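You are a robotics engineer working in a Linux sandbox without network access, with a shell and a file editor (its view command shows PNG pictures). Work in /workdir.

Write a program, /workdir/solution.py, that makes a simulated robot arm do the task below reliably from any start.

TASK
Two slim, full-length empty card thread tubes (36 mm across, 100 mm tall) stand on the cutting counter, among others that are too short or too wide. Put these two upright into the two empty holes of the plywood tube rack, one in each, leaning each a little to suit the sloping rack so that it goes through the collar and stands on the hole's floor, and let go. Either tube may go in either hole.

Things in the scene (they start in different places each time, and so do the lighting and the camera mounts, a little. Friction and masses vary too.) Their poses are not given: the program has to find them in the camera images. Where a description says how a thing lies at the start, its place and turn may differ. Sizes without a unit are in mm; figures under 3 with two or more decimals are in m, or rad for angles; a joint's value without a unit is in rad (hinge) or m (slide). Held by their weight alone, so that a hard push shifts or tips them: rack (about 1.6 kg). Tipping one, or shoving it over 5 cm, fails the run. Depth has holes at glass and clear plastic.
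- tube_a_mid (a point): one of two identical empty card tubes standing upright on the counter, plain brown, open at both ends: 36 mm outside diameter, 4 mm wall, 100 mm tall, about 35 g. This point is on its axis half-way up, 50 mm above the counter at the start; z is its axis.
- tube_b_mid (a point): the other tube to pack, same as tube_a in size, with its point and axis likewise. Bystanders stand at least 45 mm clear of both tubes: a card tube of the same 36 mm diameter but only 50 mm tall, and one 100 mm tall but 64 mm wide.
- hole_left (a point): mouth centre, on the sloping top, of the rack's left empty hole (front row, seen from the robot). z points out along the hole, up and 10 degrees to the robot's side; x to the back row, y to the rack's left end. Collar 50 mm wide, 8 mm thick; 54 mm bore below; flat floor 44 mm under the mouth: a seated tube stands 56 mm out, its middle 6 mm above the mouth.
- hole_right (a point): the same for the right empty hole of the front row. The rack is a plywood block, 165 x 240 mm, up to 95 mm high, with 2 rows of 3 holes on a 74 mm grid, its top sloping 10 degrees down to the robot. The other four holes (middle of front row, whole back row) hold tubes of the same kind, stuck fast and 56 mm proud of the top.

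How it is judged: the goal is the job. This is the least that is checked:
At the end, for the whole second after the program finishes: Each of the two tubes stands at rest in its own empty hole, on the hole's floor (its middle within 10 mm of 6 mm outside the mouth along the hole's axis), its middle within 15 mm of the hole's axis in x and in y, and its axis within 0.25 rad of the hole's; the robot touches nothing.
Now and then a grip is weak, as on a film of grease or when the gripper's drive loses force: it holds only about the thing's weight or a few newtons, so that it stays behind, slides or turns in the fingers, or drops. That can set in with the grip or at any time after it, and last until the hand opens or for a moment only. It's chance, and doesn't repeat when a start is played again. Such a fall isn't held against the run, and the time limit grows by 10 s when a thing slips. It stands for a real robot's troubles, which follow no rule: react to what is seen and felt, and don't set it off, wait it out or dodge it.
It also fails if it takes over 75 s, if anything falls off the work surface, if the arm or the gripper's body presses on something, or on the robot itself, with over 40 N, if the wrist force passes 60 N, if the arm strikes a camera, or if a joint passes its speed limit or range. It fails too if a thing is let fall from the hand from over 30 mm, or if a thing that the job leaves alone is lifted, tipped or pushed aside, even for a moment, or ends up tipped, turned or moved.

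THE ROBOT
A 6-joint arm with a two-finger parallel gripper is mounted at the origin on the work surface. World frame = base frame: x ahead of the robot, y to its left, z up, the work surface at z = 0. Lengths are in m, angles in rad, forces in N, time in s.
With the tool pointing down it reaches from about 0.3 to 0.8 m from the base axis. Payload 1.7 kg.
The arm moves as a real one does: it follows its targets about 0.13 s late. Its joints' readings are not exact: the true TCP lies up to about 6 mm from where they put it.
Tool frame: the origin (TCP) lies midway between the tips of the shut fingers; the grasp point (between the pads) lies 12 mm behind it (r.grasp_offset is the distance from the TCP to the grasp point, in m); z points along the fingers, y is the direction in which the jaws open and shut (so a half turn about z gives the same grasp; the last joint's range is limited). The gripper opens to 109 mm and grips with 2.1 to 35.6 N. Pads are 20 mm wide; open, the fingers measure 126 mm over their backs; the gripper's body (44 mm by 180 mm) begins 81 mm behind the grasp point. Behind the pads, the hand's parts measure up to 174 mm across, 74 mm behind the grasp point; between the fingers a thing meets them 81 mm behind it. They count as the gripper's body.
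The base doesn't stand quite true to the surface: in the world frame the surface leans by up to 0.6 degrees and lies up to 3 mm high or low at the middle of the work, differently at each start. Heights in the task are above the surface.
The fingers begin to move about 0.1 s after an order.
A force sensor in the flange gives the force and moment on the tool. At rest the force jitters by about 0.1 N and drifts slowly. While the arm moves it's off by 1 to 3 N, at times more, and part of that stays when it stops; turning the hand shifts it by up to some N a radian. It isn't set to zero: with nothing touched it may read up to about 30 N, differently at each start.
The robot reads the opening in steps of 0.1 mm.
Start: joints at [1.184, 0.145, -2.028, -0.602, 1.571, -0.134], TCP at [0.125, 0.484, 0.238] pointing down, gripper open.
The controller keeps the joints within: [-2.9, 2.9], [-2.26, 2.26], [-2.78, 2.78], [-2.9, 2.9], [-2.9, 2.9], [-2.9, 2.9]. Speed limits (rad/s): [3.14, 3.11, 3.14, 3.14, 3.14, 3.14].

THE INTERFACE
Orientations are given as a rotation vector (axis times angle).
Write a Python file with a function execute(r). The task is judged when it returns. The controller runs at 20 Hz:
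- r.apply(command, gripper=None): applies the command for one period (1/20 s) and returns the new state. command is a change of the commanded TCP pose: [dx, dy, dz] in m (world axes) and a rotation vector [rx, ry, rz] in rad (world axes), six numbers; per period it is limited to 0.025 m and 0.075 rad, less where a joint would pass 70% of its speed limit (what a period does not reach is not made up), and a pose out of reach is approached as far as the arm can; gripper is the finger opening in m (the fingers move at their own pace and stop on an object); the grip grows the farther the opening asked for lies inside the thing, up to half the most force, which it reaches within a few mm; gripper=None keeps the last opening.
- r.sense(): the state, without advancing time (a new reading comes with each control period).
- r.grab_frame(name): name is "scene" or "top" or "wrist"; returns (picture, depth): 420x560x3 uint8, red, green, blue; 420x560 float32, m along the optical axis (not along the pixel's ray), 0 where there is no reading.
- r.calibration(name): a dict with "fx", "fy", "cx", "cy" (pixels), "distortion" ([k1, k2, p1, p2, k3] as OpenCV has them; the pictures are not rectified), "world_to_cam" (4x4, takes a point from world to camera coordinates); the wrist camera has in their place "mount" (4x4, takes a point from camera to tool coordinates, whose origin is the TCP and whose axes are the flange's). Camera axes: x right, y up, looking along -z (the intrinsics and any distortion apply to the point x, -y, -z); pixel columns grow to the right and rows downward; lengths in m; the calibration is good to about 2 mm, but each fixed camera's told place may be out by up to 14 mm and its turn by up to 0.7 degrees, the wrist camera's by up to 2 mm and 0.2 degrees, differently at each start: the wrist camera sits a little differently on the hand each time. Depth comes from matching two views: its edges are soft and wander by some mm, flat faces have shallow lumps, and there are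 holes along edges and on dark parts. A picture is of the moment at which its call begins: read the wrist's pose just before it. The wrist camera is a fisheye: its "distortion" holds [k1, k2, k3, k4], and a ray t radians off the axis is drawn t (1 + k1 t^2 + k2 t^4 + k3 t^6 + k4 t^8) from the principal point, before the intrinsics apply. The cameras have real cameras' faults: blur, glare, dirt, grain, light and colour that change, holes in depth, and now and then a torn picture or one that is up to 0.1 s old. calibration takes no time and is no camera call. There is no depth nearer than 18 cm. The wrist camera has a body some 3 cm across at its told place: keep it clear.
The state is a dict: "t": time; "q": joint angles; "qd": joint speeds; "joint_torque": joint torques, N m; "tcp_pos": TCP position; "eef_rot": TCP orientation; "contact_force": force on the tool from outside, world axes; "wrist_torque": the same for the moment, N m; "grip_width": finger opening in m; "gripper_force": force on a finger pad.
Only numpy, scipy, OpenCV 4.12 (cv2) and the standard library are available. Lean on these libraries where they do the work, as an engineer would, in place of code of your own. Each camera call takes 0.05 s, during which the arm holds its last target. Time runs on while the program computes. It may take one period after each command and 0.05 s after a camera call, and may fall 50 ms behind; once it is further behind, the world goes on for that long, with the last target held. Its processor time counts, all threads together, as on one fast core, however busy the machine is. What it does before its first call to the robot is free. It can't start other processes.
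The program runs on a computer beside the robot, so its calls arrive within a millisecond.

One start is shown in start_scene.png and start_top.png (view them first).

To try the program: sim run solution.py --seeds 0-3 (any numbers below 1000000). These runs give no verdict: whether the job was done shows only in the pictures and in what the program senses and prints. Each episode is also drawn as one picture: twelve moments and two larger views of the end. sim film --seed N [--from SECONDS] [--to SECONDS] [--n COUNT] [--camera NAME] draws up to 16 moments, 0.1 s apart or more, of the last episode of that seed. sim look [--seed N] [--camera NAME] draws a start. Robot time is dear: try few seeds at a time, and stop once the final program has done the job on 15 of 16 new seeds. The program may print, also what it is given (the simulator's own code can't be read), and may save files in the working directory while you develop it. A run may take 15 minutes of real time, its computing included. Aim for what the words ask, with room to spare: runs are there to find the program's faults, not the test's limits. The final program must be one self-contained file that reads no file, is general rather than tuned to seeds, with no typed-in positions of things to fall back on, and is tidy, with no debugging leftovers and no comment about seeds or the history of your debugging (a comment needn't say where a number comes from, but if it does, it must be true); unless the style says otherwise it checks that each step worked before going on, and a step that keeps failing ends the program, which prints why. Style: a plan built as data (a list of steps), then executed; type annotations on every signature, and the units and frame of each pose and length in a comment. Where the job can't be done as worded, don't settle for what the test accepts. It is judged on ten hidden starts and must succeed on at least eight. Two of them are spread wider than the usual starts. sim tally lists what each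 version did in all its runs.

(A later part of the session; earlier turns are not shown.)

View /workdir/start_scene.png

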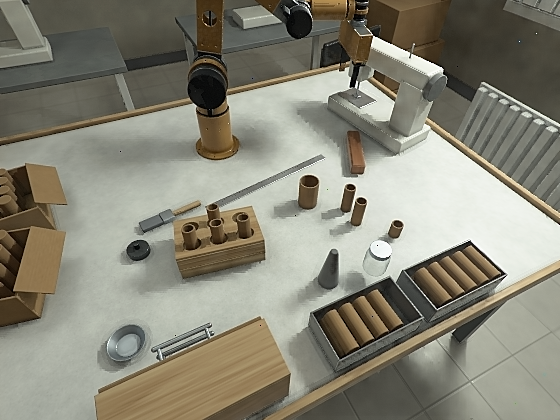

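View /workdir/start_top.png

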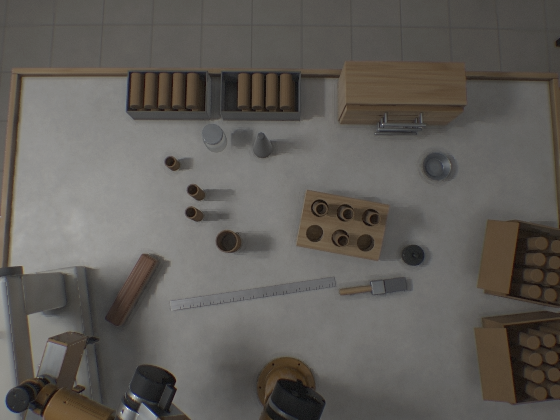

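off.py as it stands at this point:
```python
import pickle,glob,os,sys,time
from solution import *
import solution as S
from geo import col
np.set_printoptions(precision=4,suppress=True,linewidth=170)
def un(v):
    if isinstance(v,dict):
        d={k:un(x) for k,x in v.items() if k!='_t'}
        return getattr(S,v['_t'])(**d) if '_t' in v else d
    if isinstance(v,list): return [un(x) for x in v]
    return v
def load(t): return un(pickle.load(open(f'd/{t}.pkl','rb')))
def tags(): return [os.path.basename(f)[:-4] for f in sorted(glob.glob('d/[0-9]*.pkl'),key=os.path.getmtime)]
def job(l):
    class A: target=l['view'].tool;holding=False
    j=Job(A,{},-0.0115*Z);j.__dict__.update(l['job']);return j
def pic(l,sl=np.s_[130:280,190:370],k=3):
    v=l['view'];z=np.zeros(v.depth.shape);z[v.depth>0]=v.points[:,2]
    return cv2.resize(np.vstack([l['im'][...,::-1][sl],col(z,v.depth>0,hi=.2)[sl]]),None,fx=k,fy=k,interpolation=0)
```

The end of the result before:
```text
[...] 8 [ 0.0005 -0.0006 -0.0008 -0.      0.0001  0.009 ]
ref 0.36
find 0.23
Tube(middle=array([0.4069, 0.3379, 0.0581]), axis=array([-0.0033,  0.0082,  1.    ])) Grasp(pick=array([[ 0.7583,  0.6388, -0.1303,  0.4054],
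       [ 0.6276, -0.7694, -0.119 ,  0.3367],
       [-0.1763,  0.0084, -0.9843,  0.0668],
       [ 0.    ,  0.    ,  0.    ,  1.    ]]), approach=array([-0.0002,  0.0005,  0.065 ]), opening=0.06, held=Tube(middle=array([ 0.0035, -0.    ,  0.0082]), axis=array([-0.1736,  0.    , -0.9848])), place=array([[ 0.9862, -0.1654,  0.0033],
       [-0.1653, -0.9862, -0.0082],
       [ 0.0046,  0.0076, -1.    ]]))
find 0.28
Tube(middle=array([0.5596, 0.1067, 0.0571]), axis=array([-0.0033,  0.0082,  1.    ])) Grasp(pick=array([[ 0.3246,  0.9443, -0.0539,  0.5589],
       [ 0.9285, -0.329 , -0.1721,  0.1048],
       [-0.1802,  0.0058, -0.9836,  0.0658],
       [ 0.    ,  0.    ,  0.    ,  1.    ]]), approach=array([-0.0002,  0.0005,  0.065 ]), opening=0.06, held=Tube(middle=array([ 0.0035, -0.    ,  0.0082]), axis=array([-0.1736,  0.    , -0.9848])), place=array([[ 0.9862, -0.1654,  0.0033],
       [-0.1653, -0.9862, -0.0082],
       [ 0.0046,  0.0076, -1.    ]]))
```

```bash
cd /workdir; cat solution.py tail.py > dev.py; sim run dev.py --seeds 3-4
```

```text
seed 3: ran (29.96 s, 0.81 s of it while the program computed)
  peaks (forces smoothed over 0.04 s; joint_speed as a share of its limit): {'wrist_N': 8.79, 'joint_speed': 0.48}
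  printed:
    lift moved 0.004393392092069983 [0.0098 0.     0.0545] [-0.1539  0.     -0.9881]
    align [-0.0009 -0.0005 -0.0014  0.     -0.     -0.0006] 0.0006354043224321392 [0.0099 0.     0.0551] [-0.1539  0.     -0.9881]
    err [-0.0004  0.0011 -0.0026  0.0002 -0.0002 -0.0001]
    touch 0.04027727155151407
    right hole: tube seated, [1.  1.2 0.9] mm from centred (rack x, y, z)
    lift moved 0.002529177675546626 [-0.0024  0.      0.0577] [ 0.03    0.     -0.9996]
    align [ 0.0001  0.0019  0.0007  0.     -0.     -0.0023] 0.0015098224974561018 [-0.0024  0.      0.0562] [ 0.03    0.     -0.9996]
    err [-0.0009 -0.0011 -0.0024  0.0004 -0.0004 -0.0012]
    touch 0.04040757503593837
    left hole: tube seated, [ 2.9 -1.9  0.6] mm from centred (rack x, y, z)
    Both tubes stand in the rack.
    tag 07212 end 28.6 surve@0.1 measu@0.9 find_@3.7 grip@5.5 lift@7.4 carry@8.3 align@11.6 inser@12.6 relea@14.3 check@15.8 find_@16.7 grip@18.4 lift@20.2 carry@21.1 align@23.2 inser@24.1 relea@25.9 check@27.4
seed 4: ran (30.94 s, 0.74 s of it while the program computed)
  peaks (forces smoothed over 0.04 s; joint_speed as a share of its limit): {'wrist_N': 10.84, 'joint_speed': 0.36}
  printed:
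    lift moved 0.002046153758079363 [0.01   0.     0.0575] [-0.1539  0.     -0.9881]
    align [-0.0007 -0.0006 -0.0009  0.     -0.     -0.0031] 0.00038223019031909404 [0.01   0.     0.0571] [-0.1539  0.     -0.9881]
    err [-0.0004  0.0013 -0.0021  0.     -0.0013  0.0014]
    touch 0.04191901058135913
    right hole: tube seated, [2.4 1.2 0.8] mm from centred (rack x, y, z)
    lift moved 0.003967038524934627 [0.01  0.    0.055] [-0.1638  0.     -0.9865]
    align [ 0.0006  0.0019  0.0008 -0.      0.0001  0.0105] 0.0009189948246421415 [0.0101 0.     0.0559] [-0.1638  0.     -0.9865]
    err [-0.0008  0.     -0.0022 -0.0001 -0.0011 -0.0003]
    touch 0.041192939731664886
    left hole: tube seated, [ 1.1 -0.5  0.6] mm from centred (rack x, y, z)
    Both tubes stand in the rack.
    tag 38910 end 29.6 surve@0.1 measu@0.9 find_@3.4 grip@5.3 lift@7.1 carry@8.0 align@11.5 inser@12.5 relea@14.2 check@15.8 find_@16.7 grip@18.4 lift@20.9 carry@21.8 align@24.6 inser@25.5 relea@27.2 check@28.6
seed 3 drawn, picture: /workdir/pics/film_4_3.png
seed 4 drawn, picture: /workdir/pics/film_4_4.png
2 run
```

View /workdir/pics/film_4_4.png

```bash
cd /workdir; python3 -c "
from off import *
L=load('38910')
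cv2.imwrite('m.png',np.hstack([pic(l,np.s_[160:280,220:340],4) for l in L['looks'][3:7]]))
last=None
for n,s in L['states']:
    if n in('lift right','align right','insert right','release right') or (n=='grip right' and s['t']>6.4): print(n,round(s['t'],2),s['tcp_pos'],s['contact_force'].round(1),round(s['grip_width'],4),round(s['gripper_force'],1))
"
```

View /workdir/m.png

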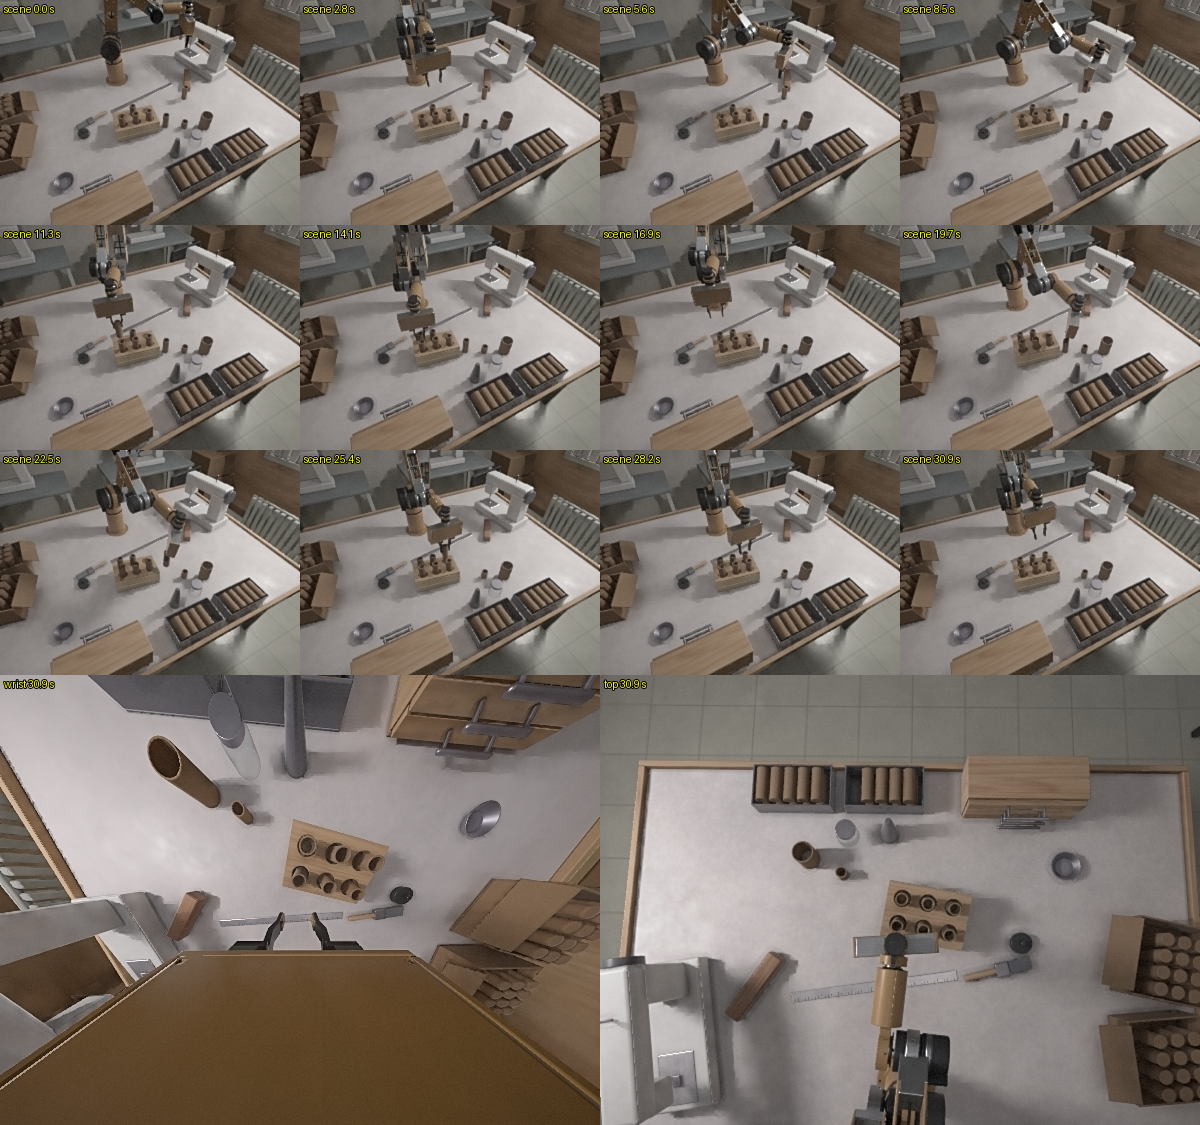

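```text
grip right 6.41 [0.4067 0.3385 0.0704] [-4.6  1.2 -1.5] 0.06 0.0
grip right 6.46 [0.4062 0.3382 0.0688] [-5.9  1.6 -1.7] 0.06 0.0
grip right 6.51 [0.4061 0.3381 0.0684] [-5.2  1.6 -1.3] 0.06 0.0
grip right 6.56 [0.4061 0.3381 0.0684] [-5.5  1.7 -0.7] 0.06 0.0
grip right 6.61 [0.4061 0.338  0.0683] [-5.5  1.6 -0.5] 0.06 0.0
grip right 6.66 [0.4059 0.3379 0.0682] [-5.6  1.3 -0.9] 0.06 0.0
grip right 6.71 [0.4058 0.3378 0.0681] [-5.3  1.  -0.8] 0.06 0.0
grip right 6.76 [0.4057 0.3377 0.068 ] [-4.9  1.6 -1.2] 0.06 0.0
grip right 6.81 [0.4056 0.3376 0.0679] [-5.1  1.5 -0.9] 0.0566 0.0
grip right 6.86 [0.4055 0.3376 0.0679] [-4.9  1.2 -0.8] 0.0503 0.0
grip right 6.91 [0.4054 0.3376 0.0678] [-4.8  1.5 -1. ] 0.043 0.0
grip right 6.96 [0.4054 0.3375 0.0678] [-4.8  1.1 -0.6] 0.0353 1.9
grip right 7.01 [0.4054 0.3375 0.0678] [-4.4  1.3 -0.8] 0.0347 17.8
grip right 7.06 [0.4054 0.3375 0.0678] [-4.5  1.3 -0.4] 0.0347 17.8
grip right 7.11 [0.4054 0.3375 0.0678] [-4.8  0.9 -0.5] 0.0347 17.8
lift right 7.16 [0.4054 0.3375 0.0678] [-4.4  1.3 -0.1] 0.0347 17.8
lift right 7.21 [0.4054 0.3375 0.0678] [-4.5  0.9 -0.4] 0.0347 17.8
lift right 7.26 [0.4055 0.3375 0.0678] [-4.3  1.3 -0. ] 0.0347 17.8
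lift right 7.31 [0.4054 0.3375 0.0678] [-4.3  1.  -1.1] 0.0347 17.8
lift right 7.36 [0.405  0.3373 0.0684] [-4.2  1.6 -1.5] 0.0347 17.8
lift right 7.41 [0.4036 0.3363 0.0699] [-5.3  1.4 -3. ] 0.0347 17.8
lift right 7.46 [0.4026 0.3357 0.0732] [-5.6  1.7 -2.5] 0.0347 17.8
lift right 7.51 [0.4029 0.3359 0.0782] [-5.8  1.6 -2.2] 0.0347 17.8
lift right 7.56 [0.4041 0.3367 0.0835] [-5.5  1.9 -0.8] 0.0347 17.8
lift right 7.61 [0.4051 0.3374 0.0875] [-5.2  1.9 -1.2] 0.0347 17.8
lift right 7.66 [0.4056 0.3377 0.0896] [-5.3  2.  -1.3] 0.0347 17.8
lift right 7.71 [0.4055 0.3376 0.0901] [-5.2  1.3 -1.6] 0.0347 17.8
lift right 7.76 [0.4052 0.3374 0.0899] [-4.7  1.3 -2.9] 0.0347 17.8
lift right 7.81 [0.4051 0.3373 0.0897] [-4.9  1.5 -2.9] 0.0347 17.8
lift right 7.86 [0.405  0.3373 0.0897] [-4.8  1.7 -2.6] 0.0347 17.8
align right 11.71 [ 0.4156 -0.1129  0.1749] [-3.8  3.6 -1.8] 0.0347 17.8
align right 11.76 [ 0.4156 -0.1127  0.1747] [-4.4  3.8 -1.7] 0.0347 17.8
align right 11.81 [ 0.4157 -0.1126  0.1745] [-3.9  3.6 -1. ] 0.0347 17.8
align right 11.86 [ 0.416  -0.1126  0.1738] [-4.4  3.3 -1.2] 0.0347 17.8
align right 11.91 [ 0.4165 -0.1127  0.1722] [-5.1  3.1 -0.5] 0.0347 17.8
align right 11.96 [ 0.4171 -0.1128  0.1692] [-4.9  3.3 -0.4] 0.0347 17.8
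align right 12.01 [ 0.4175 -0.1128  0.1648] [-4.4  2.5 -0.8] 0.0347 17.8
align right 12.06 [ 0.4177 -0.1128  0.1595] [-5.2  3.2 -1.8] 0.0347 17.8
align right 12.11 [ 0.4177 -0.1127  0.1541] [-4.4  3.2 -2.2] 0.0347 17.8
align right 12.16 [ 0.4175 -0.1125  0.1495] [-4.8  4.2 -1.4] 0.0347 17.8
align right 12.21 [ 0.4174 -0.1124  0.1464] [-5.2  3.6 -2.2] 0.0347 17.8
align right 12.26 [ 0.4175 -0.1124  0.1449] [-4.4  4.4 -2.1] 0.0347 17.8
align right 12.31 [ 0.4179 -0.1125  0.1448] [-4.5  3.2 -2. ] 0.0347 17.8
align right 12.36 [ 0.4183 -0.1127  0.1452] [-4.5  3.5 -1. ] 0.0347 17.8
align right 12.41 [ 0.4184 -0.1127  0.1454] [-4.7  3.8 -0.8] 0.0347 17.8
align right 12.46 [ 0.4185 -0.1127  0.1454] [-4.5  3.8 -1.4] 0.0347 17.8
insert right 12.51 [ 0.4185 -0.1127  0.1455] [-4.3  3.8 -1.4] 0.0347 17.8
insert right 12.56 [ 0.4189 -0.1129  0.1459] [-5.1  3.7 -1.7] 0.0347 17.8
insert right 12.61 [ 0.4195 -0.1131  0.1457] [-4.9  4.2 -1.3] 0.0347 17.8
insert right 12.66 [ 0.4199 -0.1132  0.1443] [-4.7  3.9 -1.1] 0.0347 17.8
insert right 12.71 [ 0.42   -0.1132  0.142 ] [-4.9  3.3 -1.4] 0.0347 17.8
insert right 12.76 [ 0.42   -0.1131  0.1394] [-4.8  3.6 -1.5] 0.0347 17.8
insert right 12.81 [ 0.4202 -0.1131  0.1368] [-4.3  2.9 -1.5] 0.0347 17.8
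insert right 12.86 [ 0.4204 -0.1131  0.1345] [-5.   3.7 -1.9] 0.0347 17.8
insert right 12.91 [ 0.4207 -0.1132  0.1324] [-5.1  3.1 -1.6] 0.0347 17.8
insert right 12.96 [ 0.4211 -0.1133  0.1304] [-5.3  3.3 -1.5] 0.0347 17.8
insert right 13.01 [ 0.4215 -0.1134  0.1285] [-4.4  3.5 -0.9] 0.0347 17.8
insert right 13.06 [ 0.4218 -0.1134  0.1265] [-5.7  3.5 -1.7] 0.0347 17.8
insert right 13.11 [ 0.4222 -0.1135  0.1246] [-4.6  3.7 -2. ] 0.0347 17.8
insert right 13.16 [ 0.4226 -0.1136  0.1227] [-4.2  3.5 -1.9] 0.0347 17.8
insert right 13.21 [ 0.4229 -0.1137  0.1207] [-4.1  4.4 -1.4] 0.0347 17.8
insert right 13.26 [ 0.4233 -0.1137  0.1188] [-4.4  4.2 -1.5] 0.0347 17.8
insert right 13.31 [ 0.4236 -0.1138  0.1168] [-4.7  4.3 -0.7] 0.0347 17.8
insert right 13.36 [ 0.424  -0.1139  0.1148] [-5.3  3.9 -1.6] 0.0347 17.8
insert right 13.41 [ 0.4243 -0.114   0.1129] [-4.8  4.  -1.6] 0.0347 17.8
insert right 13.46 [ 0.4246 -0.1141  0.1109] [-4.7  3.7 -1.9] 0.0347 17.8
insert right 13.51 [ 0.425  -0.1142  0.1089] [-4.9  3.2 -1.9] 0.0347 17.8
insert right 13.56 [ 0.4253 -0.1143  0.1069] [-4.6  3.3 -2. ] 0.0347 17.8
insert right 13.61 [ 0.4257 -0.1143  0.105 ] [-4.4  3.9 -1.9] 0.0347 17.8
insert right 13.66 [ 0.426  -0.1144  0.103 ] [-5.1  4.1 -1.1] 0.0347 17.8
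insert right 13.71 [ 0.4264 -0.1145  0.1011] [-4.8  4.  -1.8] 0.0347 17.8
insert right 13.76 [ 0.4265 -0.1145  0.0992] [-5.1  2.9 -2.2] 0.0347 17.8
insert right 13.81 [ 0.4265 -0.1145  0.0977] [-4.3  2.9 -2.3] 0.0347 17.8
insert right 13.86 [ 0.4267 -0.1145  0.097 ] [-4.2  2.9 -2.1] 0.0347 17.8
insert right 13.91 [ 0.4269 -0.1146  0.0966] [-4.4  3.4 -1.9] 0.0347 17.8
insert right 13.96 [ 0.4273 -0.1147  0.0964] [-5.   4.5  0.9] 0.0347 17.8
insert right 14.01 [ 0.4277 -0.1148  0.0964] [-5.3  6.   4.9] 0.0347 17.8
insert right 14.06 [ 0.4282 -0.1148  0.0963] [-6.5  6.9  8.8] 0.0347 17.8
insert right 14.11 [ 0.4283 -0.1149  0.0963] [-6.2  6.7  8.9] 0.0347 17.8
insert right 14.16 [ 0.4283 -0.1148  0.0963] [-5.8  6.5  9.4] 0.0347 17.8
insert right 14.21 [ 0.4283 -0.1148  0.0963] [-6.3  6.4  7.5] 0.0347 17.8
release right 14.26 [ 0.4283 -0.1148  0.0963] [-6.1  6.6  5.5] 0.0347 17.8
release right 14.31 [ 0.4283 -0.1148  0.0963] [-6.2  6.7  5.4] 0.0347 17.8
release right 14.36 [ 0.4282 -0.115   0.0963] [-4.7  2.9 -0.6] 0.0382 0.0
release right 14.41 [ 0.4279 -0.1148  0.096 ] [-3.9  3.4 -1.1] 0.0439 0.0
release right 14.46 [ 0.4276 -0.1147  0.0957] [-4.4  3.  -1.1] 0.0465 0.0
release right 14.51 [ 0.4274 -0.1146  0.0957] [-4.2  3.2 -1.1] 0.0475 0.0
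release right 14.56 [ 0.4274 -0.1146  0.096 ] [-4.1  3.4 -1. ] 0.0478 0.0
release right 14.61 [ 0.4274 -0.1146  0.0962] [-4.1  3.3 -0.8] 0.048 0.0
release right 14.66 [ 0.4274 -0.1146  0.0964] [-4.2  3.5 -1. ] 0.048 0.0
release right 14.71 [ 0.4274 -0.1146  0.0965] [-4.4  3.6 -1.3] 0.048 0.0
release right 14.76 [ 0.4273 -0.1146  0.0966] [-4.1  3.1 -1. ] 0.048 0.0
release right 14.81 [ 0.4271 -0.1145  0.0968] [-4.4  3.  -1.1] 0.048 0.0
release right 14.86 [ 0.4266 -0.1143  0.0973] [-4.4  3.4 -1.9] 0.048 0.0
release right 14.91 [ 0.4259 -0.1139  0.0987] [-4.1  2.8 -3.1] 0.048 0.0
release right 14.96 [ 0.425  -0.1135  0.1014] [-4.5  2.7 -2.7] 0.048 0.0
release right 15.01 [ 0.4239 -0.113   0.1055] [-4.6  2.6 -2.3] 0.048 0.0
release right 15.06 [ 0.4226 -0.1125  0.1106] [-4.8  2.8 -2.3] 0.048 0.0
release right 15.11 [ 0.4211 -0.1118  0.1161] [-4.9  3.6 -2.7] 0.048 0.0
release right 15.16 [ 0.4198 -0.1113  0.122 ] [-4.7  3.6 -3.6] 0.048 0.0
release right 15.21 [ 0.4189 -0.1109  0.1281] [-3.6  3.4 -2.2] 0.048 0.0
release right 15.26 [ 0.4181 -0.1106  0.1342] [-3.7  2.7 -1.7] 0.048 0.0
release right 15.31 [ 0.4173 -0.1105  0.14  ] [-3.7  3.4 -2.4] 0.048 0.0
release right 15.36 [ 0.4166 -0.1104  0.1454] [-4.3  2.6 -1.6] 0.048 0.0
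release right 15.41 [ 0.4161 -0.1103  0.1499] [-4.8  3.1 -1.2] 0.048 0.0
release right 15.46 [ 0.4158 -0.1103  0.153 ] [-5.4  3.9 -1.2] 0.048 0.0
release right 15.51 [ 0.4158 -0.1106  0.1548] [-4.5  3.1 -2.4] 0.048 0.0
release right 15.56 [ 0.4159 -0.1109  0.1554] [-4.3  2.7 -2.1] 0.048 0.0
release right 15.61 [ 0.4158 -0.1112  0.1553] [-4.4  3.4 -1.9] 0.048 0.0
release right 15.66 [ 0.4159 -0.1114  0.1554] [-4.5  3.  -2. ] 0.048 0.0
release right 15.71 [ 0.416  -0.1117  0.1555] [-4.8  2.9 -1.7] 0.048 0.0
release right 15.76 [ 0.4162 -0.1119  0.1557] [-4.2  3.7 -1.6] 0.048 0.0
```

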